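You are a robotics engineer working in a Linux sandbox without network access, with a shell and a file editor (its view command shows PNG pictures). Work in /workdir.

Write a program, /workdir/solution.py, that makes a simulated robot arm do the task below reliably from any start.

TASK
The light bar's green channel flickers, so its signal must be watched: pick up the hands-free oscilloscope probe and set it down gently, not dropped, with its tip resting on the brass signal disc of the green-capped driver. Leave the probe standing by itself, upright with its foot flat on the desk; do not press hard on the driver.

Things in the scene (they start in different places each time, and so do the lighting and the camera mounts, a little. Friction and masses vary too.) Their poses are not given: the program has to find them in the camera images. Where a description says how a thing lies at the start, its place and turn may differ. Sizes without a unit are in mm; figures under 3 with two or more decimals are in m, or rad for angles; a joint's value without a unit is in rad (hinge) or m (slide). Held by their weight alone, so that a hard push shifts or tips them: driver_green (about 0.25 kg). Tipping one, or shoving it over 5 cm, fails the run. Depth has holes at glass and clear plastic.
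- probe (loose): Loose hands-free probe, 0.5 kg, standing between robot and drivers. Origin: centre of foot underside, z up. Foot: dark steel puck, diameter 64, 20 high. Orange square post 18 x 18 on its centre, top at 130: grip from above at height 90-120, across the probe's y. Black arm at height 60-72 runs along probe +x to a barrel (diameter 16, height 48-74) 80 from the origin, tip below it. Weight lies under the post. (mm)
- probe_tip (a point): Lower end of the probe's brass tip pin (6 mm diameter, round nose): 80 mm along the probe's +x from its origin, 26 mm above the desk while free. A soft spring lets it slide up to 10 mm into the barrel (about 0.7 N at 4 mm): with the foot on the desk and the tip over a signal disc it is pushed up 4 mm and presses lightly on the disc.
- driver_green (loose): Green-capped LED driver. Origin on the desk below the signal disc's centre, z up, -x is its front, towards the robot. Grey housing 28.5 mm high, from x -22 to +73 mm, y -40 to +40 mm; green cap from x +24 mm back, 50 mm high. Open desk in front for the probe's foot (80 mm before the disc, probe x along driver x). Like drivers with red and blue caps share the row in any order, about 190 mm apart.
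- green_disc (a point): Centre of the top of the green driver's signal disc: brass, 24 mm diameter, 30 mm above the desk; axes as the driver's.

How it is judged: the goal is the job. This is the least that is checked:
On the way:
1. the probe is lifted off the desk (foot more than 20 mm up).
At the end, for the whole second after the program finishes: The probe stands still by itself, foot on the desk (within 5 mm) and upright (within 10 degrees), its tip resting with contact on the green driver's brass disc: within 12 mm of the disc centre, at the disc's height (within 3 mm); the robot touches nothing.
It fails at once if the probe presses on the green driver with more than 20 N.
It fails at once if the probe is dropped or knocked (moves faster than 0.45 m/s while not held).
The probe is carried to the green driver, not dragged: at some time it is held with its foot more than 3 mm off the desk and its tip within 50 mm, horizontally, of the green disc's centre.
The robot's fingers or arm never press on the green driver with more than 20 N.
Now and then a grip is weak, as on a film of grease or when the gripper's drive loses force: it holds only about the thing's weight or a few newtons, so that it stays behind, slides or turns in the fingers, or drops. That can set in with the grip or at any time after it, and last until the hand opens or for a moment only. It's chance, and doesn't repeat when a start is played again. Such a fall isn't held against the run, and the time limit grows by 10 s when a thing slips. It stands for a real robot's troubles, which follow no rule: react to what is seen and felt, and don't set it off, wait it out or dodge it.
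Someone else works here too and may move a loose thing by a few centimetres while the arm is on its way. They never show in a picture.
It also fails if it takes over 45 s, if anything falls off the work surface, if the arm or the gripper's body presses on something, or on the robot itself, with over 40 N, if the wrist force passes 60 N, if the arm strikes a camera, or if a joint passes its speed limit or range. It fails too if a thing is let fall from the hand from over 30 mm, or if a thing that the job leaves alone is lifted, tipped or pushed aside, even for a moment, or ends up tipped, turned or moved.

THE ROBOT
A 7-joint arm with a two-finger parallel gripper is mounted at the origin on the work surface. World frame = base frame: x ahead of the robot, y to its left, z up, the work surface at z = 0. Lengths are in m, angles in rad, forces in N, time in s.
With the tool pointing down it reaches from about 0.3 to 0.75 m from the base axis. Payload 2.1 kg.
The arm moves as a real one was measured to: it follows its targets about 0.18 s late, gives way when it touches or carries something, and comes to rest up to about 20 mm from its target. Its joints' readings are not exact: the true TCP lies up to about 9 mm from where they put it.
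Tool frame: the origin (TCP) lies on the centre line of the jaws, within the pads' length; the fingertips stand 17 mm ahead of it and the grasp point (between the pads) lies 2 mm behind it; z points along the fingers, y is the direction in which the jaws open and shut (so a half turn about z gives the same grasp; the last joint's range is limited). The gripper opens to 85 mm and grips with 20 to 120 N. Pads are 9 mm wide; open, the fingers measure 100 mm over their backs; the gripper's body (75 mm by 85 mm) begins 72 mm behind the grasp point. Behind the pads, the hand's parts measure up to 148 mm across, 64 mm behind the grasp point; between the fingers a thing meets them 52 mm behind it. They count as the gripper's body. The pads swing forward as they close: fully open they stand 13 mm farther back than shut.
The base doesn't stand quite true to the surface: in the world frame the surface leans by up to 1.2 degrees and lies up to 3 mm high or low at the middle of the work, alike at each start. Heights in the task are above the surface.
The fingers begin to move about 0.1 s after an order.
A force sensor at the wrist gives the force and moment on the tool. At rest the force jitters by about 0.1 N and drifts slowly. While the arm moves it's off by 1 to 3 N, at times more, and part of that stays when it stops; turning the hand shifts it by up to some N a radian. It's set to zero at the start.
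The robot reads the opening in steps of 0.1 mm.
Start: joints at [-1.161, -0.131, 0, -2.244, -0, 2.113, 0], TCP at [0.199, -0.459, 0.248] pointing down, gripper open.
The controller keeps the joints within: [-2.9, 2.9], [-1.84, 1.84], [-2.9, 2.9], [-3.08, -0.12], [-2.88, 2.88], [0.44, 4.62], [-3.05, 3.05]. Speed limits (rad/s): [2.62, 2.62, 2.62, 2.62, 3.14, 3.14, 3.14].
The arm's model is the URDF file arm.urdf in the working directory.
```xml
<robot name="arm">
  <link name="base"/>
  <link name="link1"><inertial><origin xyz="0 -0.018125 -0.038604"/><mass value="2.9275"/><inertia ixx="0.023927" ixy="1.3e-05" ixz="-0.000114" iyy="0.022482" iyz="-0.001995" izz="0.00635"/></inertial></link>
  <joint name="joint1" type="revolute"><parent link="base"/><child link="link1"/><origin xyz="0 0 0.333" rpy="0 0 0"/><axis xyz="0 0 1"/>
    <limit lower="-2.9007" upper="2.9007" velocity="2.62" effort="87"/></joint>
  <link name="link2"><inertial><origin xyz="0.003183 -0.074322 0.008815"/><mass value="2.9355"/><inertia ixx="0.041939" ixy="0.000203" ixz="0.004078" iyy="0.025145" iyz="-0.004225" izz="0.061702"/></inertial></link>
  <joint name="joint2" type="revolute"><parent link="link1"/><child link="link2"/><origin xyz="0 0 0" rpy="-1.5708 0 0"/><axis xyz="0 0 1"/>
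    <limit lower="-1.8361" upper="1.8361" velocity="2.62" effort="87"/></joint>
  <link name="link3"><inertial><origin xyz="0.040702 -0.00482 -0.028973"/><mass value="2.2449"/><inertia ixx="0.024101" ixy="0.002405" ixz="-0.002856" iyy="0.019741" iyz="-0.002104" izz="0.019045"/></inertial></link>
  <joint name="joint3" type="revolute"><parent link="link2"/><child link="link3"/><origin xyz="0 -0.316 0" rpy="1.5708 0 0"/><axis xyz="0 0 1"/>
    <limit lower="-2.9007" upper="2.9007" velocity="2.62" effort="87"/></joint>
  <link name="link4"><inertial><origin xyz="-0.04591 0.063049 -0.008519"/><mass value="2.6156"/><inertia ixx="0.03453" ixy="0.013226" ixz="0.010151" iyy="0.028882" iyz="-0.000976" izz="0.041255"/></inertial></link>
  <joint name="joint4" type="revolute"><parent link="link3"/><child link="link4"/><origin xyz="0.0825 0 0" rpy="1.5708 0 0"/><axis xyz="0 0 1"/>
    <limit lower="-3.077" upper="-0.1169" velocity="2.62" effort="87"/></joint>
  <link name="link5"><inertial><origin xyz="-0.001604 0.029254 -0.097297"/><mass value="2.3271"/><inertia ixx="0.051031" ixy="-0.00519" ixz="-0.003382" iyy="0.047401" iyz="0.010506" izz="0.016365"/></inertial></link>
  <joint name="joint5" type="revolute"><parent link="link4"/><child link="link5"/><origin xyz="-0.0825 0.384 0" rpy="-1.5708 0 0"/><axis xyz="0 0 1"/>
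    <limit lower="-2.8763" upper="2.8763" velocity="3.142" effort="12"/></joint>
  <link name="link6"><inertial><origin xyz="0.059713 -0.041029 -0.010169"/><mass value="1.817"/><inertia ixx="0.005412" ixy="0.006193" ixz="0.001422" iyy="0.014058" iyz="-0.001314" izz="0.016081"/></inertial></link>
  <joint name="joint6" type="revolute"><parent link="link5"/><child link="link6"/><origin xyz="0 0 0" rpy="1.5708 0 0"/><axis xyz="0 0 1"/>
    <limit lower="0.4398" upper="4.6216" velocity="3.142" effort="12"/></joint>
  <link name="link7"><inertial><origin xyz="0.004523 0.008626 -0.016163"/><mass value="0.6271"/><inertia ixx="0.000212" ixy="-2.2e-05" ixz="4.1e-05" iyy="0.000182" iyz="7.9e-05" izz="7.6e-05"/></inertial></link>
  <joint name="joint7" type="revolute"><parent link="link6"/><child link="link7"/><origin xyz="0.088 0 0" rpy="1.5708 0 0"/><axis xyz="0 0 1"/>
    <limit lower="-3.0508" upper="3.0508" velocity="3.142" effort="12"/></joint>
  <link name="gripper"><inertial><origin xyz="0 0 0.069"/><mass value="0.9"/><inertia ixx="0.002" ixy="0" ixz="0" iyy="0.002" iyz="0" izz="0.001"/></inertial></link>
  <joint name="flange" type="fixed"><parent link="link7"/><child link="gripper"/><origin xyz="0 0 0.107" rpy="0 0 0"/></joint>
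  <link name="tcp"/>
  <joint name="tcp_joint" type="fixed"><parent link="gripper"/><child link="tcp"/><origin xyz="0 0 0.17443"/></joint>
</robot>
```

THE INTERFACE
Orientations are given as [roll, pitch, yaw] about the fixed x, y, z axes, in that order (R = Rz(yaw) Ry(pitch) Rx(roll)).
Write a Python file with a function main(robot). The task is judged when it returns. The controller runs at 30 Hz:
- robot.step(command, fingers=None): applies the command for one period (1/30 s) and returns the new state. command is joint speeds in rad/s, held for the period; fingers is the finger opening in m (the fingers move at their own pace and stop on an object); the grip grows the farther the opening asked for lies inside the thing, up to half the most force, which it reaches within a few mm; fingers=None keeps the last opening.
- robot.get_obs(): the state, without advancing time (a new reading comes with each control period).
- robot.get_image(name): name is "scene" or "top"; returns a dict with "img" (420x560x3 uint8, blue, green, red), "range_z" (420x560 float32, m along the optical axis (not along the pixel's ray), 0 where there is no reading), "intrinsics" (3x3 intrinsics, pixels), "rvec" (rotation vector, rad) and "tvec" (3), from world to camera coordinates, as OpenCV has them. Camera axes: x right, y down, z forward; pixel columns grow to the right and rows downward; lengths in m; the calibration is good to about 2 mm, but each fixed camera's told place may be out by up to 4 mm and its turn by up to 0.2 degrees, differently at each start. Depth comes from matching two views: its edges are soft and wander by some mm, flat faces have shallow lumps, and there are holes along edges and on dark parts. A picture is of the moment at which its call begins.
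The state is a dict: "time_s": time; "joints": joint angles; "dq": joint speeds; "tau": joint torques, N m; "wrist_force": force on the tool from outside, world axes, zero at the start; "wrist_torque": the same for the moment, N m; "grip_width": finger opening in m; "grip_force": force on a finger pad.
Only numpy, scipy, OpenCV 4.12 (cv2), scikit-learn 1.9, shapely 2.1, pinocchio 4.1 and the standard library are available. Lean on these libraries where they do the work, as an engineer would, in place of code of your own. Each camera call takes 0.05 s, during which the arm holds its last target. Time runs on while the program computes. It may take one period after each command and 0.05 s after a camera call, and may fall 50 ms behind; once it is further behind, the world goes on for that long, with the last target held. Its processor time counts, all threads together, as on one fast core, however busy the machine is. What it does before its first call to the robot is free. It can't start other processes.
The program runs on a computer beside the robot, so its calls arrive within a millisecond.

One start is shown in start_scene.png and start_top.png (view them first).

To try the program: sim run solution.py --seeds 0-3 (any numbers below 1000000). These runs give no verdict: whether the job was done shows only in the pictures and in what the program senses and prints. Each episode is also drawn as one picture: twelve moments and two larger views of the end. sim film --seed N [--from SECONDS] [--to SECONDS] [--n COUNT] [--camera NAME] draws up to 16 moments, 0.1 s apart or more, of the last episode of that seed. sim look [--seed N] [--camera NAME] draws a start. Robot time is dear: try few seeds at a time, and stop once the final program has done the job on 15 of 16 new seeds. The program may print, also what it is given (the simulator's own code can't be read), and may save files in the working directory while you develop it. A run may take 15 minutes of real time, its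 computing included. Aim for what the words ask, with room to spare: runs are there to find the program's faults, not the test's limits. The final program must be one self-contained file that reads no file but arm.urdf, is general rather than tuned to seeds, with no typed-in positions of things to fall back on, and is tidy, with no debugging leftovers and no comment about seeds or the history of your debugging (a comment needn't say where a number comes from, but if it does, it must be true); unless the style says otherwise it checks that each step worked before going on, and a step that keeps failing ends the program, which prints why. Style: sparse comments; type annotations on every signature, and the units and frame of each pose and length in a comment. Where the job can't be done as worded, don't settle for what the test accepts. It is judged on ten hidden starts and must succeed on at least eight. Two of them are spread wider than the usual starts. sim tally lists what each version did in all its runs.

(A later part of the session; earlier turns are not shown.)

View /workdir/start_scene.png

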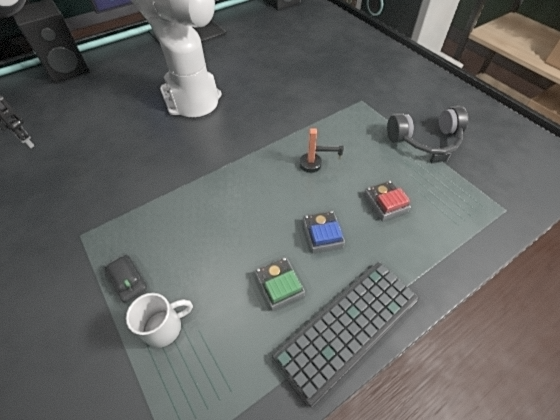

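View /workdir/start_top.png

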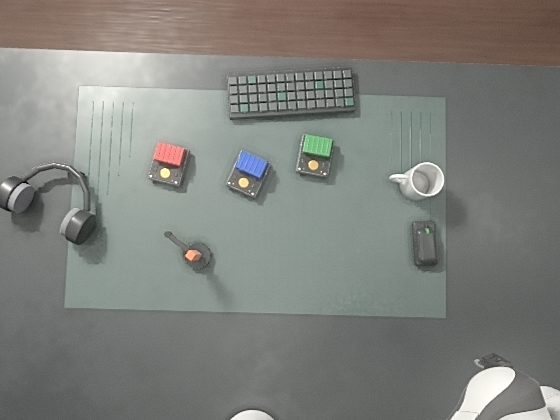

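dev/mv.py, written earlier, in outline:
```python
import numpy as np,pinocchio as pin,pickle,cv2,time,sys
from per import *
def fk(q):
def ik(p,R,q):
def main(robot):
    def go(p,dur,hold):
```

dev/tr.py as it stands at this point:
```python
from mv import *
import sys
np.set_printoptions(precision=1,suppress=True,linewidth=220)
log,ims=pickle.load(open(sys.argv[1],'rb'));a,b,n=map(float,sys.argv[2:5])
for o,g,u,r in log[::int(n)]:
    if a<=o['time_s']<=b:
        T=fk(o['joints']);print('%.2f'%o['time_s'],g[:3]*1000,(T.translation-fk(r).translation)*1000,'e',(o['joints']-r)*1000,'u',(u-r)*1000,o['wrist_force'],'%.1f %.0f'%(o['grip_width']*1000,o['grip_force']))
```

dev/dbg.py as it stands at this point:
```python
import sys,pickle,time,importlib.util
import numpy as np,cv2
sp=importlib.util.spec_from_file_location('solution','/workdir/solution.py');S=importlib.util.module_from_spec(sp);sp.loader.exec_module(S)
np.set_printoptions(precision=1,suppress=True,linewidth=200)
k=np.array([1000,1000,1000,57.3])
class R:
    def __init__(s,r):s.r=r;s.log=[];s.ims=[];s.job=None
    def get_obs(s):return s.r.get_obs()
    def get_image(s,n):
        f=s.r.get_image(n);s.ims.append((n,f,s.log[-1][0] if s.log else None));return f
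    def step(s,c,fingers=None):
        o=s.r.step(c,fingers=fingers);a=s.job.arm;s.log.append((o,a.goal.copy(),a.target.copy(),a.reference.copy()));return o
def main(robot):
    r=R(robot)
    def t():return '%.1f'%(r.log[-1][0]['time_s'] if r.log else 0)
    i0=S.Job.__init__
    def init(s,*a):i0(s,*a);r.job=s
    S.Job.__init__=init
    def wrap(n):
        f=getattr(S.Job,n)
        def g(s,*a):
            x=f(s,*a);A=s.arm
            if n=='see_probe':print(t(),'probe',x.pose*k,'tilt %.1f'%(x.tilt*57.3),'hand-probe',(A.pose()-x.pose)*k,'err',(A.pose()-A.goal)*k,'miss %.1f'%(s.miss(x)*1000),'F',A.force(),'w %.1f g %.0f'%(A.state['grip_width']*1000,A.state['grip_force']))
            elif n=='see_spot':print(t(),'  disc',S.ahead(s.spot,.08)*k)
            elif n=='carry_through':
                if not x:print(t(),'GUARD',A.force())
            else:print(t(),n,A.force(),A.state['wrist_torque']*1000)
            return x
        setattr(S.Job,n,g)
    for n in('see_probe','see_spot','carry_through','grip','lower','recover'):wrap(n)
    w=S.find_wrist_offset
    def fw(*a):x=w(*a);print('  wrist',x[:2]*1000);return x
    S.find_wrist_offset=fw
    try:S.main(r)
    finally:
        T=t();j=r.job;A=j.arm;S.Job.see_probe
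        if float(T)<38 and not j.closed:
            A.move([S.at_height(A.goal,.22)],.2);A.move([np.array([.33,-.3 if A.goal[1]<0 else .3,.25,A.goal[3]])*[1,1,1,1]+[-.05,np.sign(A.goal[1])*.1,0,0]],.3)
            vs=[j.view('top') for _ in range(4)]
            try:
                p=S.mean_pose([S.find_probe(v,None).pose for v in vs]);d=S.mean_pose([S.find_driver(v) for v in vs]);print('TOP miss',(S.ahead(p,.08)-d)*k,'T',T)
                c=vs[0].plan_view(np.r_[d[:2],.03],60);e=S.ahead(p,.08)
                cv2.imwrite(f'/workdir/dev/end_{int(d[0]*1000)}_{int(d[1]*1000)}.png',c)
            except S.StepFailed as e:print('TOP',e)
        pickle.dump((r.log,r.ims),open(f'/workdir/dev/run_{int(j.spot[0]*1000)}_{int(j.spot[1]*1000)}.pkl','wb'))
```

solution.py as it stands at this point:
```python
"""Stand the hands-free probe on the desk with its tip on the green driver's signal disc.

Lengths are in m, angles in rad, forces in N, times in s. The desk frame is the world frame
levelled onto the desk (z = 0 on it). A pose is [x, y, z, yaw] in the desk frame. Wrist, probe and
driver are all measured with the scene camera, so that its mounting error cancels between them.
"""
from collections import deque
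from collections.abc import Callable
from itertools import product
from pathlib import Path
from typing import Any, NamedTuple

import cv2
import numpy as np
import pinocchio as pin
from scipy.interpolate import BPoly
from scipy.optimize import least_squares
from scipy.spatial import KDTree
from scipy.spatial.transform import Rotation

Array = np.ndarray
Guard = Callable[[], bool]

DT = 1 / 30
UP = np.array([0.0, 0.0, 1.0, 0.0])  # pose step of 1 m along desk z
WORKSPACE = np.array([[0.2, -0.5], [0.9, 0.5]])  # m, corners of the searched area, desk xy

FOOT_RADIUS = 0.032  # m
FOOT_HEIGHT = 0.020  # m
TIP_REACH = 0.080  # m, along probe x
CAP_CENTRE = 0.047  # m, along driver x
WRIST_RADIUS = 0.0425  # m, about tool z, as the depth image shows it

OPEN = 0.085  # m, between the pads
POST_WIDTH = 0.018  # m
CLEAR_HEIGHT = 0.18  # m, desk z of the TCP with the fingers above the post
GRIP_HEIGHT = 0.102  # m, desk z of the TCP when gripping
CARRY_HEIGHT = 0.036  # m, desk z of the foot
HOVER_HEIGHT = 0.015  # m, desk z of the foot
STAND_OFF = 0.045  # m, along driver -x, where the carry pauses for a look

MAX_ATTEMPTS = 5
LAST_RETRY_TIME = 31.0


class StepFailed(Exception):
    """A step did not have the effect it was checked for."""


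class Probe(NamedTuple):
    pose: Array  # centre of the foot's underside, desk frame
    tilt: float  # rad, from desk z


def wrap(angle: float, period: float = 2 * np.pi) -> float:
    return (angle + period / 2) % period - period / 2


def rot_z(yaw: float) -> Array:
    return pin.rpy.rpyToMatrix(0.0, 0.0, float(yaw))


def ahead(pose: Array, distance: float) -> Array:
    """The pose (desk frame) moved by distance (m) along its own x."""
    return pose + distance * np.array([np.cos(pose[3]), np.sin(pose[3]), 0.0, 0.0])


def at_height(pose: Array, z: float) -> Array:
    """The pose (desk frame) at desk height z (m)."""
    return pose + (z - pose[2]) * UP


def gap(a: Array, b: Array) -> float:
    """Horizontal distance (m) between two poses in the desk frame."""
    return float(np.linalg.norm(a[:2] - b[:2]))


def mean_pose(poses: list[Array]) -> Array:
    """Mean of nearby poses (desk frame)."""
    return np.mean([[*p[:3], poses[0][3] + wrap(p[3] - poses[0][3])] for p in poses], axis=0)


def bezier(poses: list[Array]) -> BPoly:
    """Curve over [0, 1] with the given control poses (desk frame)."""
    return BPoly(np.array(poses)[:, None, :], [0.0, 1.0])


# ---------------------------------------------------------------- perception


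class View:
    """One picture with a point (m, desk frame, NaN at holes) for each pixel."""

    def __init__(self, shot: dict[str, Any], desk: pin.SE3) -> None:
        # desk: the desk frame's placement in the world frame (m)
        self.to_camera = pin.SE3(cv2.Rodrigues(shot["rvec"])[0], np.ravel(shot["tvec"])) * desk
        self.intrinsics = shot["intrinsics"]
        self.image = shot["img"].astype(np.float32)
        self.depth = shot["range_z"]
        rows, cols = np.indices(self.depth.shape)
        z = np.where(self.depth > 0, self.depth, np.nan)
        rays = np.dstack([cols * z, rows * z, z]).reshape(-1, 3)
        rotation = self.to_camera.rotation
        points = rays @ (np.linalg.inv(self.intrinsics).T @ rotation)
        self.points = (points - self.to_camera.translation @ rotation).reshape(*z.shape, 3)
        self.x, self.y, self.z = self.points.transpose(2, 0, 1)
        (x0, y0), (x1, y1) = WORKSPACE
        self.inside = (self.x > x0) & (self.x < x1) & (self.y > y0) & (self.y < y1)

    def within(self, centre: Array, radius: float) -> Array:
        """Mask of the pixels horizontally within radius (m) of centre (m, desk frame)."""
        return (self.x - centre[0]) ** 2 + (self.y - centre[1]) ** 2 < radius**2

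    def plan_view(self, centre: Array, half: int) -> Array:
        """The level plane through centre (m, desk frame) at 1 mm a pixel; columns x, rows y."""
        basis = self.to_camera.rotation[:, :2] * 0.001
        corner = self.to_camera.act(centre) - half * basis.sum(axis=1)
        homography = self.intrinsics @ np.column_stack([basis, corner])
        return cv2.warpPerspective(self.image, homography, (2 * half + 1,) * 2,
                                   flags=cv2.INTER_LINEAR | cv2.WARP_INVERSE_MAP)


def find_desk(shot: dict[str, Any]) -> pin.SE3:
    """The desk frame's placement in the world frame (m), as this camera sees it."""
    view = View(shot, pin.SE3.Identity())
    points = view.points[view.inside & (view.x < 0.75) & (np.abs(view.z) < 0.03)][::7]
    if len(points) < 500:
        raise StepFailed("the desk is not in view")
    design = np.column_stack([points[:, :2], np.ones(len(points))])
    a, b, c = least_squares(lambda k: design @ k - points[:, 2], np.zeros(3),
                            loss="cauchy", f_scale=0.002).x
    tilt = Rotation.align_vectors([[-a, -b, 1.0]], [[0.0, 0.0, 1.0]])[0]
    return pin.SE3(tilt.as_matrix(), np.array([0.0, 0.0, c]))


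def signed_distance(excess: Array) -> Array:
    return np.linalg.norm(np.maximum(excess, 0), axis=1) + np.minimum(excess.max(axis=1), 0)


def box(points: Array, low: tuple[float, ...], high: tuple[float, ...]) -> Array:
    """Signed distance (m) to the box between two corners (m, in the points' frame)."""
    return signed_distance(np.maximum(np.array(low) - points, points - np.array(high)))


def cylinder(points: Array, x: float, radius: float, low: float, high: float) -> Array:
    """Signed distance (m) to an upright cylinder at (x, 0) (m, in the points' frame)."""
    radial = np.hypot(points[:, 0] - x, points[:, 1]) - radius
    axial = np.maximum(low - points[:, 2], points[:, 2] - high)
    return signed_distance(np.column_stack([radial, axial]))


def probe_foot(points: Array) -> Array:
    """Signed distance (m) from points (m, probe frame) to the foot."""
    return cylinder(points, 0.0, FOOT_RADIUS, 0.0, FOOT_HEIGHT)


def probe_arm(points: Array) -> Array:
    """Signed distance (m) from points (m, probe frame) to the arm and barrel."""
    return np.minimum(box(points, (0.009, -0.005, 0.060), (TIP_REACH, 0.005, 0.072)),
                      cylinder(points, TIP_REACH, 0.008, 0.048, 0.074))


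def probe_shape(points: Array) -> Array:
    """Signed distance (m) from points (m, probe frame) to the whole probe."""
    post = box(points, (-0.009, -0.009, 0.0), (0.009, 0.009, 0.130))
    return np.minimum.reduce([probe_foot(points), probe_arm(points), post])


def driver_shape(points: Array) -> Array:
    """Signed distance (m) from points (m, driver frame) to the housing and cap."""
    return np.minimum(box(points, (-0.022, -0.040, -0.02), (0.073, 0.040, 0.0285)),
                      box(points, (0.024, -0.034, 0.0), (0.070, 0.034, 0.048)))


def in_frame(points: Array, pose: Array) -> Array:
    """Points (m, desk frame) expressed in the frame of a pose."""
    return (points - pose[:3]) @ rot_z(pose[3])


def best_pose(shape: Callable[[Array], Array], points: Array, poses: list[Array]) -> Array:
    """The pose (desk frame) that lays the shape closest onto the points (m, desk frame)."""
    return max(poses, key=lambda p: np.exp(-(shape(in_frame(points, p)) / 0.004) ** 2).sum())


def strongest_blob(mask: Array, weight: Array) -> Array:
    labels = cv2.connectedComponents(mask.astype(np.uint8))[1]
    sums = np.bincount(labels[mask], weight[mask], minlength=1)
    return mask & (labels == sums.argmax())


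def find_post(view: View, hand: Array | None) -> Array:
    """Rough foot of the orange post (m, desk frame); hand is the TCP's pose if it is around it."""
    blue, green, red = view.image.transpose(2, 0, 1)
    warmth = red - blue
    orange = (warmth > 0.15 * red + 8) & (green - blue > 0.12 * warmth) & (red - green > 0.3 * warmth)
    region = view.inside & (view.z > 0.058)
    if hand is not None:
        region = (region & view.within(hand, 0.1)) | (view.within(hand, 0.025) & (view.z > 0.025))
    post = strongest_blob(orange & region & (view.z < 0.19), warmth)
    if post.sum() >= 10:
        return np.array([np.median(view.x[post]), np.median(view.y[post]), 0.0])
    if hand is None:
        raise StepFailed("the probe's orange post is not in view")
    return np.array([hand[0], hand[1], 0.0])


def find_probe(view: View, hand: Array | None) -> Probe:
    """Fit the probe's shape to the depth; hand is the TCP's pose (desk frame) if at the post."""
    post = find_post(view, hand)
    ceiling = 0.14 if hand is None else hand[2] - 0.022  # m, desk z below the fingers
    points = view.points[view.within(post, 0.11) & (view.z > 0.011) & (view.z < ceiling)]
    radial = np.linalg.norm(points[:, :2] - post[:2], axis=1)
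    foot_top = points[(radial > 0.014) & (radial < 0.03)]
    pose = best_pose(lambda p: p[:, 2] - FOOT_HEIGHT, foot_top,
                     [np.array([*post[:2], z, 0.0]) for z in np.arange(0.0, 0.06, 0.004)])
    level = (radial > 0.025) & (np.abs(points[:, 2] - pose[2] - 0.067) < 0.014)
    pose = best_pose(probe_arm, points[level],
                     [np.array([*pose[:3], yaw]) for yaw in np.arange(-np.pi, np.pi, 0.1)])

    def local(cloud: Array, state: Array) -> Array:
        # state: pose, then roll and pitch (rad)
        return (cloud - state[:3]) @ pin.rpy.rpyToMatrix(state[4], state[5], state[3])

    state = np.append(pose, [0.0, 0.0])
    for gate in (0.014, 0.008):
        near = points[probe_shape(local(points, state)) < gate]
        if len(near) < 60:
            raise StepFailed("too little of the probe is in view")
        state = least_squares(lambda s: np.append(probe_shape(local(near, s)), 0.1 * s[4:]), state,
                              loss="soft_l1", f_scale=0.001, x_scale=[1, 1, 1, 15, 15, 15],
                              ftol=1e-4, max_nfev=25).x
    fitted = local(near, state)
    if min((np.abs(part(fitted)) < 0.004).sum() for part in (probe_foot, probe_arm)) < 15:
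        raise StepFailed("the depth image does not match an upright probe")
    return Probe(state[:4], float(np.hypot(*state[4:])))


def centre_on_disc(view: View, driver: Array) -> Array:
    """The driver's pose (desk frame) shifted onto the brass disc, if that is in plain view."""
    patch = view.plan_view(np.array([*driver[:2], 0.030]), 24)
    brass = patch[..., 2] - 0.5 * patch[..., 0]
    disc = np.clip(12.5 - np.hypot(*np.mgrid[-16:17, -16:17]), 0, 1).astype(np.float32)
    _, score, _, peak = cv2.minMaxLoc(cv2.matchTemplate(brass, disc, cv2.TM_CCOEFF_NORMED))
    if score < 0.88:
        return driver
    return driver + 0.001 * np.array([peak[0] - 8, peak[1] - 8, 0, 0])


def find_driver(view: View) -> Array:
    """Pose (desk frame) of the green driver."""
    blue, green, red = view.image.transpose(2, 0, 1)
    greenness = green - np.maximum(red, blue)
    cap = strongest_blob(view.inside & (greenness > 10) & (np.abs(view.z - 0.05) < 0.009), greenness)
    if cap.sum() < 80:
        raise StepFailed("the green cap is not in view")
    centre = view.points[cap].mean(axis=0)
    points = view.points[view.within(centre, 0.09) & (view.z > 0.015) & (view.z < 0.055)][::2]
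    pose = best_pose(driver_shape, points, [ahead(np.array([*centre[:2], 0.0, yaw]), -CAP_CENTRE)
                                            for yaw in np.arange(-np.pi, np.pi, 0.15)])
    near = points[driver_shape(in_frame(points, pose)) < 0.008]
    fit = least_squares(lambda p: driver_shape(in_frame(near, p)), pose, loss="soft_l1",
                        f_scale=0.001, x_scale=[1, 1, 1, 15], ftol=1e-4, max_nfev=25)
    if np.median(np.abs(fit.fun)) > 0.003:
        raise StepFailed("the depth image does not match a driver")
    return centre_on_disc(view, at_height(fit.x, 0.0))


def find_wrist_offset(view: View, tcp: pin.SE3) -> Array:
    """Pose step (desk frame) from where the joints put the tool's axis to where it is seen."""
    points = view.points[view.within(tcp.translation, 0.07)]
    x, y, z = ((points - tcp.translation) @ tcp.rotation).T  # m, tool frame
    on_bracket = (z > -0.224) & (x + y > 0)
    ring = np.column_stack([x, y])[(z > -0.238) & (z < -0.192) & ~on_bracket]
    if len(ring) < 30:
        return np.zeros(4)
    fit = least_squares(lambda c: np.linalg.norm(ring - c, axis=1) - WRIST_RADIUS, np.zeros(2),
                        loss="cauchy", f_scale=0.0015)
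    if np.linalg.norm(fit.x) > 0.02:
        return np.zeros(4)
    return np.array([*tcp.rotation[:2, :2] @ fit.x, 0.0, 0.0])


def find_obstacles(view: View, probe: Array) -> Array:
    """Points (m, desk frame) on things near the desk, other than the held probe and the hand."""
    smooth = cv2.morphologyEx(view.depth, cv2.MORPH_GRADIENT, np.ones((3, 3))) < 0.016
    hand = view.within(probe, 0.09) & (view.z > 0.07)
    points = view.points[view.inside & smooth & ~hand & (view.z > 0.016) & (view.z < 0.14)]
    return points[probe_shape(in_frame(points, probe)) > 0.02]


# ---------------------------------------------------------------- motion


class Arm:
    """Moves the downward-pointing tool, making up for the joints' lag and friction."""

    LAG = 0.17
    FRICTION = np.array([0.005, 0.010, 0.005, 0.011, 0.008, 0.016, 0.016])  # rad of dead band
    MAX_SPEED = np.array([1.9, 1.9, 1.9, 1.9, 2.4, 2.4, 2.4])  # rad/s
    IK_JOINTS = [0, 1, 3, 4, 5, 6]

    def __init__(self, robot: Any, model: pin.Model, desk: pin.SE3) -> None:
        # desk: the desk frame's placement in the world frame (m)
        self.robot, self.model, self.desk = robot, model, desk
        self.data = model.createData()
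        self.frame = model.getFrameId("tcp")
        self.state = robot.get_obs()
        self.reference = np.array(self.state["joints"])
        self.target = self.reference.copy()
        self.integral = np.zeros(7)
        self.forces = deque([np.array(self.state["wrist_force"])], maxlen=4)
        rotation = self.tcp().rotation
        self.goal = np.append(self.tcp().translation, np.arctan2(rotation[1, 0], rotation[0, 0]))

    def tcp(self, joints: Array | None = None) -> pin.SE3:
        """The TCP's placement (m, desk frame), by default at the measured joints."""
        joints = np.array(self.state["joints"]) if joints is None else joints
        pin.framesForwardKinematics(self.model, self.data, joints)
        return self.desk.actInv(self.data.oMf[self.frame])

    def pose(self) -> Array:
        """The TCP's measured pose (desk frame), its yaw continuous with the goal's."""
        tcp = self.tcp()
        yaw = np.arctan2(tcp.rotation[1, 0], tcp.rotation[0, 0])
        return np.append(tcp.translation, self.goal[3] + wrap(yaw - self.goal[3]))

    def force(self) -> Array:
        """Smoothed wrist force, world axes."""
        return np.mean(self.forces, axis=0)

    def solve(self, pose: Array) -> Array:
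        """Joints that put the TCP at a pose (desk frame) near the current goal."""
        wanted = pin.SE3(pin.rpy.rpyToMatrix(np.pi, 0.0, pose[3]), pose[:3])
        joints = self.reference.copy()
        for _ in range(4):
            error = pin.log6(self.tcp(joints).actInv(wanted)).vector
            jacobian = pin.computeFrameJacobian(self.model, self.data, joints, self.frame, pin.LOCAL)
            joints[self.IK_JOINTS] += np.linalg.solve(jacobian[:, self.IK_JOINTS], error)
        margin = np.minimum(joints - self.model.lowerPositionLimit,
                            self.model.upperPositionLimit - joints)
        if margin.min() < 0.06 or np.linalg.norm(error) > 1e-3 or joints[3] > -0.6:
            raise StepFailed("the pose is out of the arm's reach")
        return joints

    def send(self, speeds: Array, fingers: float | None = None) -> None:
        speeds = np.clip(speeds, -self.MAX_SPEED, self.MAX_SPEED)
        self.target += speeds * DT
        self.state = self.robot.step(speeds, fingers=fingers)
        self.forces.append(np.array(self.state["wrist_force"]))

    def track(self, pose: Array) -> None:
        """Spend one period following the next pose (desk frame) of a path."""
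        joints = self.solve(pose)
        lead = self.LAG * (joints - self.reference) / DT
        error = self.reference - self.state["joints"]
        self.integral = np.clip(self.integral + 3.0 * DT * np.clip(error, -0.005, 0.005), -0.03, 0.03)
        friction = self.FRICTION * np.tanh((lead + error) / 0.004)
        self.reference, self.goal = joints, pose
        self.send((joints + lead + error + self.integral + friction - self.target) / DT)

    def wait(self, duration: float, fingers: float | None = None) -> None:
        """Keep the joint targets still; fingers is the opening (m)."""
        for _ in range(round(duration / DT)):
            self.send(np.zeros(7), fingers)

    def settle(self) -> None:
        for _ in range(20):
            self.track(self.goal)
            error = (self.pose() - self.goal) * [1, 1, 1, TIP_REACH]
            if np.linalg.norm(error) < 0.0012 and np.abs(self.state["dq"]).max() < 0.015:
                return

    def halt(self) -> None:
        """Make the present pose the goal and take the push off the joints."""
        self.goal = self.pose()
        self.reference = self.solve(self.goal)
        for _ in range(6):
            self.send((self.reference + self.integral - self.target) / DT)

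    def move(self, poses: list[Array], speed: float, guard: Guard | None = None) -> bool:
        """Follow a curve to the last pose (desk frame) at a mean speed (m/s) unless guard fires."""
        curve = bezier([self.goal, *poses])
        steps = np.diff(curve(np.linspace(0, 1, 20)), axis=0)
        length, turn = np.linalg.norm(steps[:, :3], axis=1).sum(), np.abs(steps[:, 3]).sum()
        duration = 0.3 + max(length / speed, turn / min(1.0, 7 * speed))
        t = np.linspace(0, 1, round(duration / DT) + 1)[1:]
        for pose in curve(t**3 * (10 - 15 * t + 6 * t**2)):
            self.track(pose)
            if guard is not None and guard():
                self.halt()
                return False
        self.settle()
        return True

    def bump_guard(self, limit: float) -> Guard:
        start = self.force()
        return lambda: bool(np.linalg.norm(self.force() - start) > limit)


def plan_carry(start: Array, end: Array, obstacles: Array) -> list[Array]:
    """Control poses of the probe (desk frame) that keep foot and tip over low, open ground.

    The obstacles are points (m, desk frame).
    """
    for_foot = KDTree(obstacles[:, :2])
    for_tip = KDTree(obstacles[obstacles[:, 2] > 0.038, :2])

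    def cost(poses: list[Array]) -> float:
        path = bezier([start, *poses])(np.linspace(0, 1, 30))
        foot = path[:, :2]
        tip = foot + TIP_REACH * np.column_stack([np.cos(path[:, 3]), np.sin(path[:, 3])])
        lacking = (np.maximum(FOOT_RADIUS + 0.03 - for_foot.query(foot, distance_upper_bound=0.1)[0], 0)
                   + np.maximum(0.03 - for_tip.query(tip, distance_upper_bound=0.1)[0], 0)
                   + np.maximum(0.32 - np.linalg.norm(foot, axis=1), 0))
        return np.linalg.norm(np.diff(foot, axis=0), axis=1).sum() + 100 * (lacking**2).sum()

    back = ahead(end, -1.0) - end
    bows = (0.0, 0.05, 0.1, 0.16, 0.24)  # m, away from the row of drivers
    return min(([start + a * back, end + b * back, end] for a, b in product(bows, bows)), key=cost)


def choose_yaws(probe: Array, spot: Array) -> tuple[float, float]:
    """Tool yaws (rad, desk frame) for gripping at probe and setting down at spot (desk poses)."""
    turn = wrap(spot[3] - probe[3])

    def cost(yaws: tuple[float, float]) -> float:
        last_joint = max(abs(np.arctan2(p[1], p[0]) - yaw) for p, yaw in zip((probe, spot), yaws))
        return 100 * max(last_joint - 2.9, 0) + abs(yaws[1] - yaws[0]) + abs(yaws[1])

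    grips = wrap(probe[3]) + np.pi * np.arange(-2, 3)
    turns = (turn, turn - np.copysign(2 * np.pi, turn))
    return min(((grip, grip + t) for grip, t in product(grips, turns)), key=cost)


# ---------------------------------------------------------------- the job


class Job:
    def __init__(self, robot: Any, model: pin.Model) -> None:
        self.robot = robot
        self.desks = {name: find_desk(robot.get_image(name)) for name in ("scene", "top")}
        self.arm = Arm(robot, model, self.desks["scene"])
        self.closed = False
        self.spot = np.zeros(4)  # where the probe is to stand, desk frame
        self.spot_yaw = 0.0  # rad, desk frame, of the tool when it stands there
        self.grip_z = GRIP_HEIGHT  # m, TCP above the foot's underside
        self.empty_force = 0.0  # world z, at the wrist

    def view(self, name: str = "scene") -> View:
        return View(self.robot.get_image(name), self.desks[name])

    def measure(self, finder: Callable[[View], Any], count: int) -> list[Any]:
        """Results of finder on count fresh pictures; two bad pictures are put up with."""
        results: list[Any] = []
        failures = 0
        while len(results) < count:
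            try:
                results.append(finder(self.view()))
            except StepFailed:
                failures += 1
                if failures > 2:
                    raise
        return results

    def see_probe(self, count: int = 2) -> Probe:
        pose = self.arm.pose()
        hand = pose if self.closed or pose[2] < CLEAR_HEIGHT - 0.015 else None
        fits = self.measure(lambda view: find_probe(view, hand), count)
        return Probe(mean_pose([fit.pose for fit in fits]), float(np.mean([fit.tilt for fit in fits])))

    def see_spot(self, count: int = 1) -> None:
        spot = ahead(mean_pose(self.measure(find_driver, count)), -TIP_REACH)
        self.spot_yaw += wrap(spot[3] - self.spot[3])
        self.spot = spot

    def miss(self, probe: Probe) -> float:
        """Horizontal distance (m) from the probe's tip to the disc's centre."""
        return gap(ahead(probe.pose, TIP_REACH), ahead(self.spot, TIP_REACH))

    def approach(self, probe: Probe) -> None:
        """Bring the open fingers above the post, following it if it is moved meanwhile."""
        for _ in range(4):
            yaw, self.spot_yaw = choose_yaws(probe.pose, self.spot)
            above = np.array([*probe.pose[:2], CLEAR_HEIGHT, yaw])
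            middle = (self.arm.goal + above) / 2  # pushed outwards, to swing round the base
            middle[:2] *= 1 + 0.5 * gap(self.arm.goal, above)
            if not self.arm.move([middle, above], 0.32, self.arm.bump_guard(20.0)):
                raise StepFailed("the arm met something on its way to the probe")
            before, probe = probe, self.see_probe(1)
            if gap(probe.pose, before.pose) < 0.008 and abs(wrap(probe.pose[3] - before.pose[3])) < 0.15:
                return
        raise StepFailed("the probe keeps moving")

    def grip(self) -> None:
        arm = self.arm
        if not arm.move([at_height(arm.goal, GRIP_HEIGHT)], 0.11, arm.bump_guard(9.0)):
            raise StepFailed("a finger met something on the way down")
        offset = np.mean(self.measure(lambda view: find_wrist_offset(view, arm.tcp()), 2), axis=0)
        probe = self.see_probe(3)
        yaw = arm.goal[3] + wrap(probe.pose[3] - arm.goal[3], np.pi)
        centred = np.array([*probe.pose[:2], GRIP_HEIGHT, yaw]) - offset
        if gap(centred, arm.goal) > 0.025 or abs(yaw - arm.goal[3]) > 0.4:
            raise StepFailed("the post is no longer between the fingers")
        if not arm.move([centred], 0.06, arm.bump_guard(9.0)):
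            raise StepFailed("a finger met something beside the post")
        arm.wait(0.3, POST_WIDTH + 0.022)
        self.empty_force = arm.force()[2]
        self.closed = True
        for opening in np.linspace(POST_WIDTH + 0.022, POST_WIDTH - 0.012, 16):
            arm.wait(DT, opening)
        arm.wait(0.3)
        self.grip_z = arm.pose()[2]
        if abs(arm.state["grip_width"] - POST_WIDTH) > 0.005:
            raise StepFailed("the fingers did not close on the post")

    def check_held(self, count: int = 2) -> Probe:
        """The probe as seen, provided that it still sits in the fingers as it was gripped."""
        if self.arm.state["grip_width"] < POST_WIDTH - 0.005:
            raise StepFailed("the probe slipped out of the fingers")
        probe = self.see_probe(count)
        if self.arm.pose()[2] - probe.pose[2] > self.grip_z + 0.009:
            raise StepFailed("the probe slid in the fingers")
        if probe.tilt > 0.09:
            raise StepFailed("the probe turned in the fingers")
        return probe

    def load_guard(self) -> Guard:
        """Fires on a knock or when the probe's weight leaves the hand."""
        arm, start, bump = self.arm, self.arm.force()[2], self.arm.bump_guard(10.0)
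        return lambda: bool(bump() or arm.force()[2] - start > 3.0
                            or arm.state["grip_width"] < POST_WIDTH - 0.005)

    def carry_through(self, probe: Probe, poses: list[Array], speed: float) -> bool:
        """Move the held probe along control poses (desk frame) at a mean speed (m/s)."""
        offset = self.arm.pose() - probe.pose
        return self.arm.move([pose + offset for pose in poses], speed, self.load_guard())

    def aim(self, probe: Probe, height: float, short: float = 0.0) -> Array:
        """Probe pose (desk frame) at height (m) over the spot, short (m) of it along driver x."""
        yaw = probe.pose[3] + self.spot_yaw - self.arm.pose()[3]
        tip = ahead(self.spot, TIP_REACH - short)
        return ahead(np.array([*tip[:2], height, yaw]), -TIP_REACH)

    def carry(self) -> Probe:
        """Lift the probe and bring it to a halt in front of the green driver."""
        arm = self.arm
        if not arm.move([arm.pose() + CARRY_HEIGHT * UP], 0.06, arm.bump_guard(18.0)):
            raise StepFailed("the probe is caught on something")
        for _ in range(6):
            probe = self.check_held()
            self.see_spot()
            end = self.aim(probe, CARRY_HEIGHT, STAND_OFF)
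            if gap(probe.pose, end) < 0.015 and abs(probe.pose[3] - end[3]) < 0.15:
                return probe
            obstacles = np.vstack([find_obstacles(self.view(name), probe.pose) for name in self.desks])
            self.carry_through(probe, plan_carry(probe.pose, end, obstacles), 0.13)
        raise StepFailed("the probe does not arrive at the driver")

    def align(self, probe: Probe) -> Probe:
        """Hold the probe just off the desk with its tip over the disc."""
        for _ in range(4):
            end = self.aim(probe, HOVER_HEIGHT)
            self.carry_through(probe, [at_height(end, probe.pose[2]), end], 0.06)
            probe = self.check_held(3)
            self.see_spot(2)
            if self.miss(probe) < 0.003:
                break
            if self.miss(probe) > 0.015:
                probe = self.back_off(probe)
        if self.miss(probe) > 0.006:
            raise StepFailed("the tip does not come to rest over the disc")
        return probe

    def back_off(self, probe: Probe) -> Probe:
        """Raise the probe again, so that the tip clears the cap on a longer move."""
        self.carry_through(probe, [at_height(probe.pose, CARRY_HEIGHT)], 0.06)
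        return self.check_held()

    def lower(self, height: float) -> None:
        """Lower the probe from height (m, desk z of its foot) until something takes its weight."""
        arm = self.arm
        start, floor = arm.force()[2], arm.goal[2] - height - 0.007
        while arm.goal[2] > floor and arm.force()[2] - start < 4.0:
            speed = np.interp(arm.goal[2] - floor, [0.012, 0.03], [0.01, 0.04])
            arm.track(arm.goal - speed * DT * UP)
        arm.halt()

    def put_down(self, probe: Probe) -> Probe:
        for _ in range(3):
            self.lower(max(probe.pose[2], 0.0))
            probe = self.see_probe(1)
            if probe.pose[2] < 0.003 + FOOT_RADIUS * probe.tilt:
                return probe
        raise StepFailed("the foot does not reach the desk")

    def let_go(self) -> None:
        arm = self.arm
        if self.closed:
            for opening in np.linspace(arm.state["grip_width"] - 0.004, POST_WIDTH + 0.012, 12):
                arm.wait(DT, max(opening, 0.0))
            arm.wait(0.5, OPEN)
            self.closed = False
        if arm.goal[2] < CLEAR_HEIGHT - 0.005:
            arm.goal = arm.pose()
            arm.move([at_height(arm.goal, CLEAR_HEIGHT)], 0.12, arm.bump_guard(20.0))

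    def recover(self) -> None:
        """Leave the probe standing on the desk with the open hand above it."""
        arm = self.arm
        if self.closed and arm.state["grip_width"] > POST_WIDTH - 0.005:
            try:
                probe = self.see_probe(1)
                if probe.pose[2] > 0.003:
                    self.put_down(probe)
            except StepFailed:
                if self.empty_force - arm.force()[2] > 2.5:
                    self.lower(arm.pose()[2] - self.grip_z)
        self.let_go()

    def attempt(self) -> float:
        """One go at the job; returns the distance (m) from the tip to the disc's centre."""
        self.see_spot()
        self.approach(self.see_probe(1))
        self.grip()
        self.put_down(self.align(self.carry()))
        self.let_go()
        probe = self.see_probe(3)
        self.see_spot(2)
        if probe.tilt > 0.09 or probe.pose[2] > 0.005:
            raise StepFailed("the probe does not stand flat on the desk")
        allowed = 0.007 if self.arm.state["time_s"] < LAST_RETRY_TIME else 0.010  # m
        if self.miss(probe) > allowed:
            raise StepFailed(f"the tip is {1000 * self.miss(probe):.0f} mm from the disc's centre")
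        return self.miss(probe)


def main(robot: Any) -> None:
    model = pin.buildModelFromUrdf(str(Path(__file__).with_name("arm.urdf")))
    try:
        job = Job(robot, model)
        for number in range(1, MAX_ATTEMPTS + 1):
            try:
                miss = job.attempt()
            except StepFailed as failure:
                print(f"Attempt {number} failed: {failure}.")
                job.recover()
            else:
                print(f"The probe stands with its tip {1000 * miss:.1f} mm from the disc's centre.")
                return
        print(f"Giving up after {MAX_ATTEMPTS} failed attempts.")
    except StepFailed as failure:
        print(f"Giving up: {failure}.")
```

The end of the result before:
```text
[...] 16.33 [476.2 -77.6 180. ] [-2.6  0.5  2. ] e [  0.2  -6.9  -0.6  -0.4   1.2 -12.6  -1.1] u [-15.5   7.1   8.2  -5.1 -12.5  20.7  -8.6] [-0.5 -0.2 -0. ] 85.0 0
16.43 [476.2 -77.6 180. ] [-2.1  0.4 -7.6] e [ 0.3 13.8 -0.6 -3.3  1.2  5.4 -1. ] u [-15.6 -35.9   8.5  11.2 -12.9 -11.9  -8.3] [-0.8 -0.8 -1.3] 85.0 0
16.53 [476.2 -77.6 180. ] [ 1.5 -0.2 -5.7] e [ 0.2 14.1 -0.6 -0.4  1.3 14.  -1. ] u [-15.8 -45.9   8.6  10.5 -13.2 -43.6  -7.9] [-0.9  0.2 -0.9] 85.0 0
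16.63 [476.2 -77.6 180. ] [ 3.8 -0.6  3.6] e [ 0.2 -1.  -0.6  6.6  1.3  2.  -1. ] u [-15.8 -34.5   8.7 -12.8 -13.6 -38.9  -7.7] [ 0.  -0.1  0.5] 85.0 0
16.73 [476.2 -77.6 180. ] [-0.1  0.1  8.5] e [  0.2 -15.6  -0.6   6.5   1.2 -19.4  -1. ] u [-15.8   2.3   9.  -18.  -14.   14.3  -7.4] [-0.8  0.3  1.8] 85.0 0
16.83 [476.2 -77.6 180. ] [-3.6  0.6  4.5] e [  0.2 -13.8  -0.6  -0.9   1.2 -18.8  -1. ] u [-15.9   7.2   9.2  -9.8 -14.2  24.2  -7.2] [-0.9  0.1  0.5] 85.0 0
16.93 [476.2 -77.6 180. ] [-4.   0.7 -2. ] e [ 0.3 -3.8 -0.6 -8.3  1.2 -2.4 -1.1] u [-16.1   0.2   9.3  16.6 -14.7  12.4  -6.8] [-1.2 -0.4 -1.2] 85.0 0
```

```bash
cd /workdir/dev; cat > idf.py <<'E'
from mv import *
import glob
np.set_printoptions(precision=4,suppress=True,linewidth=220)
rows={d:[] for d in(0,1,2,3)}
for f in glob.glob('run_*.pkl'):
    log,_=pickle.load(open(f,'rb'));t=np.array([l[0]['time_s'] for l in log]);Q=np.array([l[0]['joints'] for l in log]);V=np.array([l[0]['dq'] for l in log]);U=np.array([l[2] for l in log])
    for i in range(5,len(t)-1):
        if t[i+1]-t[i-4]>.17:continue
        a=(V[i+1]-V[i-1])*15;Mm=pin.crba(M,D,Q[i]);Mm=np.triu(Mm)+np.triu(Mm,1).T
        J=pin.computeFrameJacobian(M,D,Q[i],F,pin.LOCAL_WORLD_ALIGNED);held=log[i][0]['grip_force']>30 and log[i][1][2]>.11
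        for d in rows:rows[d].append([U[i-d]-Q[i],Mm@a,a,V[i],np.sign(V[i]),np.ones(7),J[2]*5*held])
for j in range(7):
    for d in rows:
        R=np.array(rows[d])[:,:,j];R=R[abs(R[:,3])>.015]
        c=np.linalg.lstsq(R[:,1:],R[:,0],rcond=None)[0];print(j,d,len(R),c,np.std(R[:,1:]@c-R[:,0]).round(4))
E
python3 idf.py
```

```text
0 0 305 [ 0.0029  0.0115  0.1646  0.0069 -0.0025  0.    ] 0.0095
0 1 305 [ 0.0038  0.0061  0.1335  0.0078 -0.0033  0.    ] 0.006
0 2 305 [ 0.0044  0.0016  0.1019  0.0084 -0.0038  0.    ] 0.0041
0 3 305 [ 0.0047 -0.0018  0.07    0.0084 -0.0041  0.    ] 0.0037
1 0 649 [ 0.0036  0.0171  0.1882  0.0082 -0.0124  0.0041] 0.0195
1 1 649 [ 0.0033  0.013   0.1776  0.0095 -0.012   0.0045] 0.0146
1 2 649 [ 0.0028  0.0087  0.1613  0.0106 -0.0117  0.0048] 0.0113
1 3 649 [ 0.0022  0.0046  0.1405  0.011  -0.0115  0.005 ] 0.0098
2 0 108 [0.0009 0.0109 0.057  0.0017 0.0021 2.7934] 0.0034
2 1 108 [0.001  0.0082 0.0971 0.0018 0.002  2.5468] 0.0033
2 2 108 [0.0012 0.0049 0.1171 0.0023 0.0019 2.1837] 0.0034
2 3 108 [0.0014 0.002  0.1204 0.0027 0.0018 1.6298] 0.0037
3 0 588 [-0.0101  0.0305  0.2458  0.0025 -0.0014  0.0035] 0.0159
3 1 588 [-0.007   0.0224  0.2251  0.0045 -0.0011  0.003 ] 0.0127
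3 2 588 [-0.0048  0.0149  0.1999  0.0063 -0.0008  0.0025] 0.0108
3 3 588 [-0.0031  0.0078  0.1745  0.0061 -0.0008  0.0024] 0.0104
4 0 69 [ 0.0089  0.0131  0.0094  0.019  -0.0031  2.8782] 0.005
4 1 69 [ 0.0094  0.0078  0.0294  0.0193 -0.0026 -0.3365] 0.0043
4 2 69 [ 0.0139  0.0031  0.0278  0.0197 -0.0021 -5.1147] 0.004
4 3 69 [ 0.0135  0.0015  0.0272  0.0194 -0.002  -6.0391] 0.0038
5 0 671 [-0.0529  0.0148  0.1437  0.01   -0.0043 -0.0268] 0.0163
5 1 671 [-0.0399  0.0112  0.1326  0.0138 -0.005  -0.0235] 0.0115
5 2 671 [-0.0292  0.0071  0.113   0.017  -0.0059 -0.0199] 0.0087
5 3 671 [-0.0201  0.0032  0.0977  0.0158 -0.0057 -0.0196] 0.0096
6 0 287 [-1.3297  0.0125  0.1824  0.0182 -0.0048 -0.    ] 0.0101
6 1 287 [-1.3853  0.0072  0.1508  0.019  -0.0047 -0.    ] 0.0087
6 2 287 [-1.4711  0.003   0.1175  0.0199 -0.0046 -0.    ] 0.0082
6 3 287 [-1.5547 -0.0002  0.0828  0.0209 -0.0046 -0.    ] 0.0079
```

```bash
cd /workdir; python3 - <<'E'
s=open('solution.py').read()
def rep(a,b,new):
    global s
    i=s.index(a);j=s.index(b,i);s=s[:i]+new+s[j:]
rep("    LAG = 0.17","    MAX_SPEED","""    DELAY_STEPS = 3
    LAG = 0.08
    DEAD_BAND = np.array([0.005, 0.009, 0.004, 0.010, 0.015, 0.016, 0.017])  # rad, each way
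""")
s=s.replace("""        self.integral = np.zeros(7)
""","""        self.expected = self.reference.copy()
        self.in_transit = deque([self.reference] * self.DELAY_STEPS, maxlen=self.DELAY_STEPS)
        self.trim = np.zeros(7)  # rad, against sag
        self.slack = np.zeros(7)  # rad, against friction
""")
s=s.replace("""        self.forces.append(np.array(self.state["wrist_force"]))

""","""        self.forces.append(np.array(self.state["wrist_force"]))
        self.expected += (self.in_transit[0] - self.expected) * DT / self.LAG
        self.in_transit.append(self.reference)

""")
rep("        lead = self.LAG","    def wait","""        error = np.clip(self.expected - self.state["joints"], -0.012, 0.012)
        calm = np.exp(-(np.array(self.state["dq"]) / 0.15) ** 2)
        correction = 2.5 * DT * calm * (error - np.clip(error, -0.0004, 0.0004))
        self.trim = np.clip(self.trim + correction, -0.06, 0.06)
        self.slack = np.clip(self.slack + 7 * (joints - self.reference + correction),
                             -self.DEAD_BAND, self.DEAD_BAND)
        self.reference, self.goal = joints, pose
        self.send((joints + self.trim + self.slack - self.target) / DT)

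""")
rep("    def settle","    def move",'''    def settle(self, tolerance: float) -> None:
        """Stay on the goal until the TCP rests within tolerance (m) of it, or for a second."""
        for _ in range(30):
            self.track(self.goal)
            error = (self.pose() - self.goal) * [1, 1, 1, TIP_REACH]
            if np.linalg.norm(error) < tolerance and np.abs(self.state["dq"]).max() < 0.02:
                return

    def restart_here(self) -> None:
        """Make the measured pose the goal."""
        self.goal = self.pose()
        self.reference = self.solve(self.goal)
        self.expected = self.reference.copy()
        self.in_transit.extend([self.reference] * self.DELAY_STEPS)

    def halt(self) -> None:
        """Break off a move and take the push off the joints."""
        self.restart_here()
        self.slack = np.zeros(7)
        for _ in range(10):
            self.send((self.reference + self.trim - self.target) / DT)

''')
s=s.replace("""speed: float, guard: Guard | None = None) -> bool:
        \"\"\"Follow a curve to the last pose (desk frame) at a mean speed (m/s) unless guard fires.\"\"\"""","""speed: float, guard: Guard, tolerance: float = 0.004) -> bool:
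        \"\"\"Follow a curve to the last pose (desk frame) at a mean speed (m/s) unless guard fires.\"\"\"""")
s=s.replace("""        t = np.linspace(0, 1, round(duration / DT) + 1)[1:]
""","""        t = np.minimum(np.arange(1, duration / DT + 5) * DT / duration, 1)
""")
s=s.replace("if guard is not None and guard():","if guard():").replace("self.settle()","self.settle(tolerance)")
s=s.replace("if not arm.move([centred], 0.06, arm.bump_guard(9.0)):","if not arm.move([centred], 0.06, arm.bump_guard(9.0), 0.0015):")
s=s.replace("speed, self.load_guard())","speed, self.load_guard(), 0.002)")
rep("        start, floor = arm.force()","    def put_down","""        start, desk = arm.force()[2], arm.pose()[2] - height
        while (arm.force()[2] - start < 4.0 and arm.pose()[2] > desk - 0.006
               and arm.goal[2] > desk - 0.02):
            speed = np.interp(arm.goal[2] - desk, [0.005, 0.02], [0.01, 0.035])
            arm.track(arm.goal - speed * DT * UP)
        arm.wait(0.25)
        arm.restart_here()

""")
s=s.replace("            arm.goal = arm.pose()\n","            arm.restart_here()\n")
open('solution.py','w').write(s)
s=open('dev/dbg.py').read()
s=s.replace(",.22)],.2)",",.22)],.2,lambda:False,.02)").replace("0,0]],.3)","0,0]],.3,lambda:False,.02)")
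s=s.replace("'T',T)","'vs first top disc',(S.ahead(p,.08)-S.find_driver(S.View(r.ims[1][1],j.desks['top'])))[:2]*1000,'T',T)")
s=s.replace(".png',c)",".png',c.astype(np.uint8))")
open('dev/dbg.py','w').write(s)
E
rm dev/run_* dev/end_*; sim run dev/dbg.py --seeds 2-3; cd dev; ls run*;  python3 tr.py $(ls run_*|head -1) 2.4 19 4
```

```text
seed 2: stopped at 40.45 s: the program stopped with an error, or used up its computing time (40.45 s, 0.23 s of it while the program computed)
  peaks (forces smoothed over 0.04 s; joint_speed as a share of its limit): {'wrist_N': 8.59, 'joint_speed': 0.64}; upsets: ['probe was moved 19 mm at 2.5 s']
  printed:
    Traceback (most recent call last):
      File "/workdir/dev/dbg.py", line 45, in main
        pickle.dump((r.log,r.ims),open(f'/workdir/dev/run_{int(j.spot[0]*1000)}_{int(j.spot[1]*1000)}.pkl','wb'))
        ~~~~~~~~~~~^^^^^^^^^^^^^^^^^^^^^^^^^^^^^^^^^^^^^^^^^^^^^^^^^^^^^^^^^^^^^^^^^^^^^^^^^^^^^^^^^^^^^^^^^^^^^^
    OSError: [Errno 27] File too large
    0.0   disc [704.1  -5.5   0.  -12.2]
    0.0 probe [437.6  67.4  -1.9  83.5] tilt 1.3 hand-probe [-235.  -525.3  257.9 -150. ] err [0. 0. 0. 0.] miss 299.1 F [ 0.1 -0.  -0.1] w 85.4 g 0
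    3.5 probe [455.3  58.8  -1.9  83.5] tilt 1.4 hand-probe [-18.6   7.4 183.1   0.2] err [-1.  -1.2  1.2  0.2] miss 279.5 F [-0.1  0.1  0.2] w 85.4 g 0
    4.3 probe [453.7  59.6  -1.7  83.9] tilt 0.5 hand-probe [  2.7  -0.1 180.4  -0.6] err [ 1.1  0.6 -1.3 -0.2] miss 281.8 F [-0.2  0.3  0. ] w 85.4 g 0
      wrist [-1.9  3.2]
      wrist [-2.5  3.6]
    5.9 probe [454.2  59.2  -1.   84.2] tilt 0.6 hand-probe [  2.8  -0.6 100.9  -0.7] err [ 1.7 -0.2 -2.1  0. ] miss 281.7 F [-0.4  0.   0.1] w 85.4 g 0
    8.9 grip [-0.3  0.1 -0.6] [-26.4 241.   14.1]
    10.0 probe [452.   59.1  33.3  83.1] tilt 1.7 hand-probe [  7.6  -2.2 106.6   1.2] err [-0.5 -0.2 -1.4 -0. ] miss 282.0 F [-0.3 -0.  -5.1] w 16.6 g 58
    10.0   disc [704.4  -4.8   0.  -12.8]
    13.6 probe [579.1  33.4  33.6 -15.2] tilt 2.2 hand-probe [ 12.6 -10.9 106.6   2.3] err [ 1.2  0.2 -2.5 -0.1] miss 51.1 F [ 0.   0.1 -5.6] w 16.6 g 59
    13.6   disc [704.2  -4.8   0.  -11. ]
    15.9 probe [628.9  15.1  15.1 -11.7] tilt 2.8 hand-probe [ 11.3 -11.8 106.5   0.8] err [ 1.2  0.5 -0.1  0.1] miss 4.8 F [ 0.1  0.4 -5.3] w 16.6 g 59
    15.9   disc [704.1  -5.7   0.  -12. ]
    17.7 probe [626.2  16.2  12.8 -12.7] tilt 1.5 hand-probe [ 11.5 -13.7 107.4   0.9] err [ 0.4  2.3 -1.3  0.2] miss 4.3 F [ 0.2 -0.2 -5.4] w 16.6 g 59
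    17.7   disc [704.6  -5.1   0.  -12.3]
    19.5 probe [624.7  14.2  14.8 -13. ] tilt 2.7 hand-probe [ 11.5 -14.5 105.7   0.7] err [-2.1  0.2 -2.   0. ] miss 2.3 F [ 0.  -0.3 -6. ] w 16.6 g 59
    19.5   disc [704.   -4.9   0.  -12.1]
    21.7 lower [-0.  -0.8 -1.6] [-350.7  -53.2  -14.7]
    21.7 probe [629.9  14.4  -1.1 -14.4] tilt 1.2 hand-probe [ 10.1 -11.1 107.8   2.4] err [0. 0. 0. 0.] miss 3.4 F [-0.  -0.8 -1.6] w 16.6 g 59
    24.1 probe [628.9  14.5  -1.  -14.3] tilt 0.3 hand-probe [ 10.4  -9.7 180.1   2.6] err [-0.8 -0.3 -0.9  0. ] miss 2.5 F [0.1 0.1 0. ] w 85.0 g 0
    24.1   disc [711.2   9.    0.  -21. ]
    Attempt 1 failed: the tip is 15 mm from the disc's centre.
    24.1 recover [0.1 0.1 0. ] [25.8 51.4 -2.1]
    24.1   disc [711.6   9.3   0.  -20.6]
    24.1 probe [628.8  14.6  -1.2 -14.1] tilt 0.7 hand-probe [ 10.5  -9.8 180.3   2.3] err [-0.8 -0.3 -0.9  0. ] miss 15.0 F [0.1 0.1 0. ] w 85.0 g 0
    25.8 probe [629.3  13.7  -1.1 -13.9] tilt 0.1 hand-probe [  0.4   1.3 181.8  -0.2] err [ 0.9  0.5  0.7 -0.1] miss 15.5 F [0.  0.1 0.2] w 85.0 g 0
      wrist [-1.6  4.4]
      wrist [-2.5  4.5]
    27.4 probe [629.1  14.6  -0.9 -13.5] tilt 1.0 hand-probe [ -0.3   0.  102.6  -0.6] err [ 0.   0.1 -0.3 -0. ] miss 14.2 F [-0.2  0.2 -0.1] w 85.0 g 0
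    30.1 grip [-0.7  0.1  0.6] [-144.3  238.3  -59. ]
    31.9 probe [633.2  17.8  34.3 -14. ] tilt 2.2 hand-probe [  0.3  -9.6 103.5   0.3] err [ 1.8 -0.  -0.7 -0. ] miss 10.9 F [ 0.1  0.  -5.6] w 16.6 g 58
    31.9   disc [710.2   8.1   0.  -21.6]
    34.0 probe [588.3  52.3  33.3 -21.9] tilt 1.7 hand-probe [  2.6  -7.4 103.5   0.4] err [-3.5  0.1 -2.8  0. ] miss 49.8 F [-0.  -0.1 -5.5] w 16.6 g 59
    34.0   disc [709.9   8.1   0.  -21.8]
    35.8 probe [635.9  38.3  16.6 -21.9] tilt 1.6 hand-probe [  2.8  -6.8 103.7   0.1] err [ 0.2  0.5  1.8 -0. ] miss 0.4 F [ 0.2  0.2 -5.4] w 16.6 g 59
    35.8   disc [710.9   8.1   0.  -20.1]
    37.7 lower [ 0.1  0.3 -0.9] [-62.    6.9   3.1]
    37.7 probe [637.1  38.8  -0.6 -21.7] tilt 1.7 hand-probe [  2.   -7.4 103.2  -0.1] err [0. 0. 0. 0.] miss 1.3 F [ 0.1  0.3 -0.9] w 16.6 g 59
    40.2 probe [637.   38.7  -1.  -22.4] tilt 0.9 hand-probe [  2.7  -7.1 184.8   0.6] err [0.7 0.2 3.8 0. ] miss 0.2 F [ 0.  -0.1  0. ] w 85.0 g 0
    40.2   disc [709.7  10.    0.  -21.2]
    The probe stands with its tip 2.2 mm from the disc's centre.
seed 3: stopped at 33.18 s: the program stopped with an error, or used up its computing time (33.18 s)
  peaks (forces smoothed over 0.04 s; joint_speed as a share of its limit): {'wrist_N': 6.38, 'joint_speed': 0.47}; upsets: ['probe was moved 25 mm at 1.9 s']
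  printed:
    Traceback (most recent call last):
      File "/workdir/dev/dbg.py", line 45, in main
        pickle.dump((r.log,r.ims),open(f'/workdir/dev/run_{int(j.spot[0]*1000)}_{int(j.spot[1]*1000)}.pkl','wb'))
        ~~~~~~~~~~~^^^^^^^^^^^^^^^^^^^^^^^^^^^^^^^^^^^^^^^^^^^^^^^^^^^^^^^^^^^^^^^^^^^^^^^^^^^^^^^^^^^^^^^^^^^^^^
    OSError: [Errno 27] File too large
    0.0   disc [700.2 162.8   0.    4.1]
    0.0 probe [486.6 170.9  -1.2 -25.4] tilt 1.8 hand-probe [-283.7 -629.9  255.3  -41.1] err [0. 0. 0. 0.] miss 143.8 F [-0. -0. -0.] w 85.4 g 0
    3.6 probe [474.  196.   -1.  -27.5] tilt 0.8 hand-probe [ 12.7 -23.5 182.1   2.2] err [0.1 1.6 1.1 0.1] miss 155.3 F [-0.3 -0.  -0.2] w 85.4 g 0
    4.7 probe [474.3 194.8  -1.9 -27.6] tilt 0.9 hand-probe [  3.    2.3 182.3  -0.3] err [ 3.3  1.   0.4 -0.4] miss 155.1 F [-0.1 -0.  -0.1] w 85.4 g 0
      wrist [-2.2  3.7]
      wrist [-3.1  4.8]
    6.5 probe [474.5 194.8  -1.1 -25.8] tilt 0.9 hand-probe [ -0.7  -0.7 103.   -1.9] err [-0.2 -1.9 -0.1 -0.2] miss 153.7 F [ 0.   0.  -0.3] w 85.4 g 0
    9.4 grip [ 0.1  0.1 -1.8] [116.5  11.3   3.4]
    10.5 probe [475.  196.4  -1.4 -27.5] tilt 0.6 hand-probe [  5.1  -5.  143.3   1.8] err [ 1.5 -1.2  2.7 -0.1] miss 154.2 F [ 0.2  0.2 -1.3] w 16.2 g 30
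    Attempt 1 failed: the probe slid in the fingers.
    10.5 probe [474.8 195.1  -1.3 -27.1] tilt 0.8 hand-probe [  5.4  -3.7 143.3   1.4] err [ 1.5 -1.2  2.7 -0.1] miss 154.3 F [ 0.2  0.2 -1.3] w 16.2 g 30
    12.9 recover [-0.2 -0.1 -0.1] [62.1 40.   5.7]
    12.9   disc [700.2 163.3   0.    3.7]
    12.9 probe [473.6 195.5  -1.1 -28. ] tilt 0.7 hand-probe [  3.9  -4.7 182.5   2.3] err [-0.4  0.   1.4  0. ] miss 156.0 F [-0.2 -0.1 -0.1] w 85.0 g 0
    13.6 probe [473.  195.7  -1.4 -28. ] tilt 1.4 hand-probe [  0.8   0.2 180.6   0.4] err [ 0.2  0.4 -0.8  0.4] miss 156.7 F [-0.1  0.1 -0.3] w 85.0 g 0
      wrist [-2.9  3.7]
      wrist [-2.1  4.5]
    15.3 probe [473.8 195.7  -1.2 -26.8] tilt 1.1 hand-probe [ -2.2  -0.8 102.7  -1.2] err [-2.  -0.6 -0.4  0. ] miss 155.0 F [-0.4 -0.  -0.4] w 85.0 g 0
    18.3 grip [ 0.3  0.5 -0.6] [120.5 -44.1  -5.8]
    19.5 probe [472.6 195.   31.6 -26.1] tilt 1.2 hand-probe [  4.   -4.3 104.9  -0.8] err [-1.3 -1.1 -2.5 -0. ] miss 155.9 F [-0.  -0.1 -5.8] w 16.6 g 59
    19.5   disc [699.7 163.    0.    3.5]
    22.0 probe [573.  162.5  37.8   6.3] tilt 2.4 hand-probe [  5.3  -7.3 104.5  -2.3] err [-0.7  5.2  1.3  0.5] miss 47.9 F [-0.3  0.4 -5.9] w 16.6 g 58
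    22.0   disc [699.7 162.5   0.    3.1]
    23.9 probe [620.9 154.3  13.1   4.3] tilt 1.5 hand-probe [  5.5  -6.5 104.6  -1.3] err [ 1.   0.1 -1.7 -0. ] miss 2.4 F [-0.   0.2 -5.7] w 16.6 g 58
    23.9   disc [700.  162.2   0.    4.5]
    26.1 lower [-1.2 -0.1 -0.6] [-121.6  309.   -22.4]
    26.1 probe [619.7 152.9  -1.3   5.7] tilt 1.2 hand-probe [  5.5  -4.9 105.   -2.6] err [0. 0. 0. 0.] miss 1.5 F [-1.2 -0.1 -0.6] w 16.6 g 59
    28.7 probe [620.  154.   -1.4   3.7] tilt 0.9 hand-probe [  7.6  -4.1 184.3  -0.5] err [0.7 1.2 2.9 0.1] miss 2.9 F [-0.1 -0.  -0.3] w 85.0 g 0
    28.7   disc [698.1 163.3   0.    4.1]
    The probe stands with its tip 4.4 mm from the disc's centre.
    TOP miss [ 0.3 -3.8 -1.3  3.8] vs first top disc [ 1.5 -4.1] T 28.7
seed 2 drawn, picture: /workdir/pics/film_11_2.png
seed 3 drawn, picture: /workdir/pics/film_11_3.png
2 run
run_618_157.pkl
run_635_38.pkl
Traceback (most recent call last):
  File "/workdir/dev/tr.py", line 4, in <module>
    log,ims=pickle.load(open(sys.argv[1],'rb'));a,b,n=map(float,sys.argv[2:5])
            ~~~~~~~~~~~^^^^^^^^^^^^^^^^^^^^^^^^
_pickle.UnpicklingError: pickle data was truncated
```

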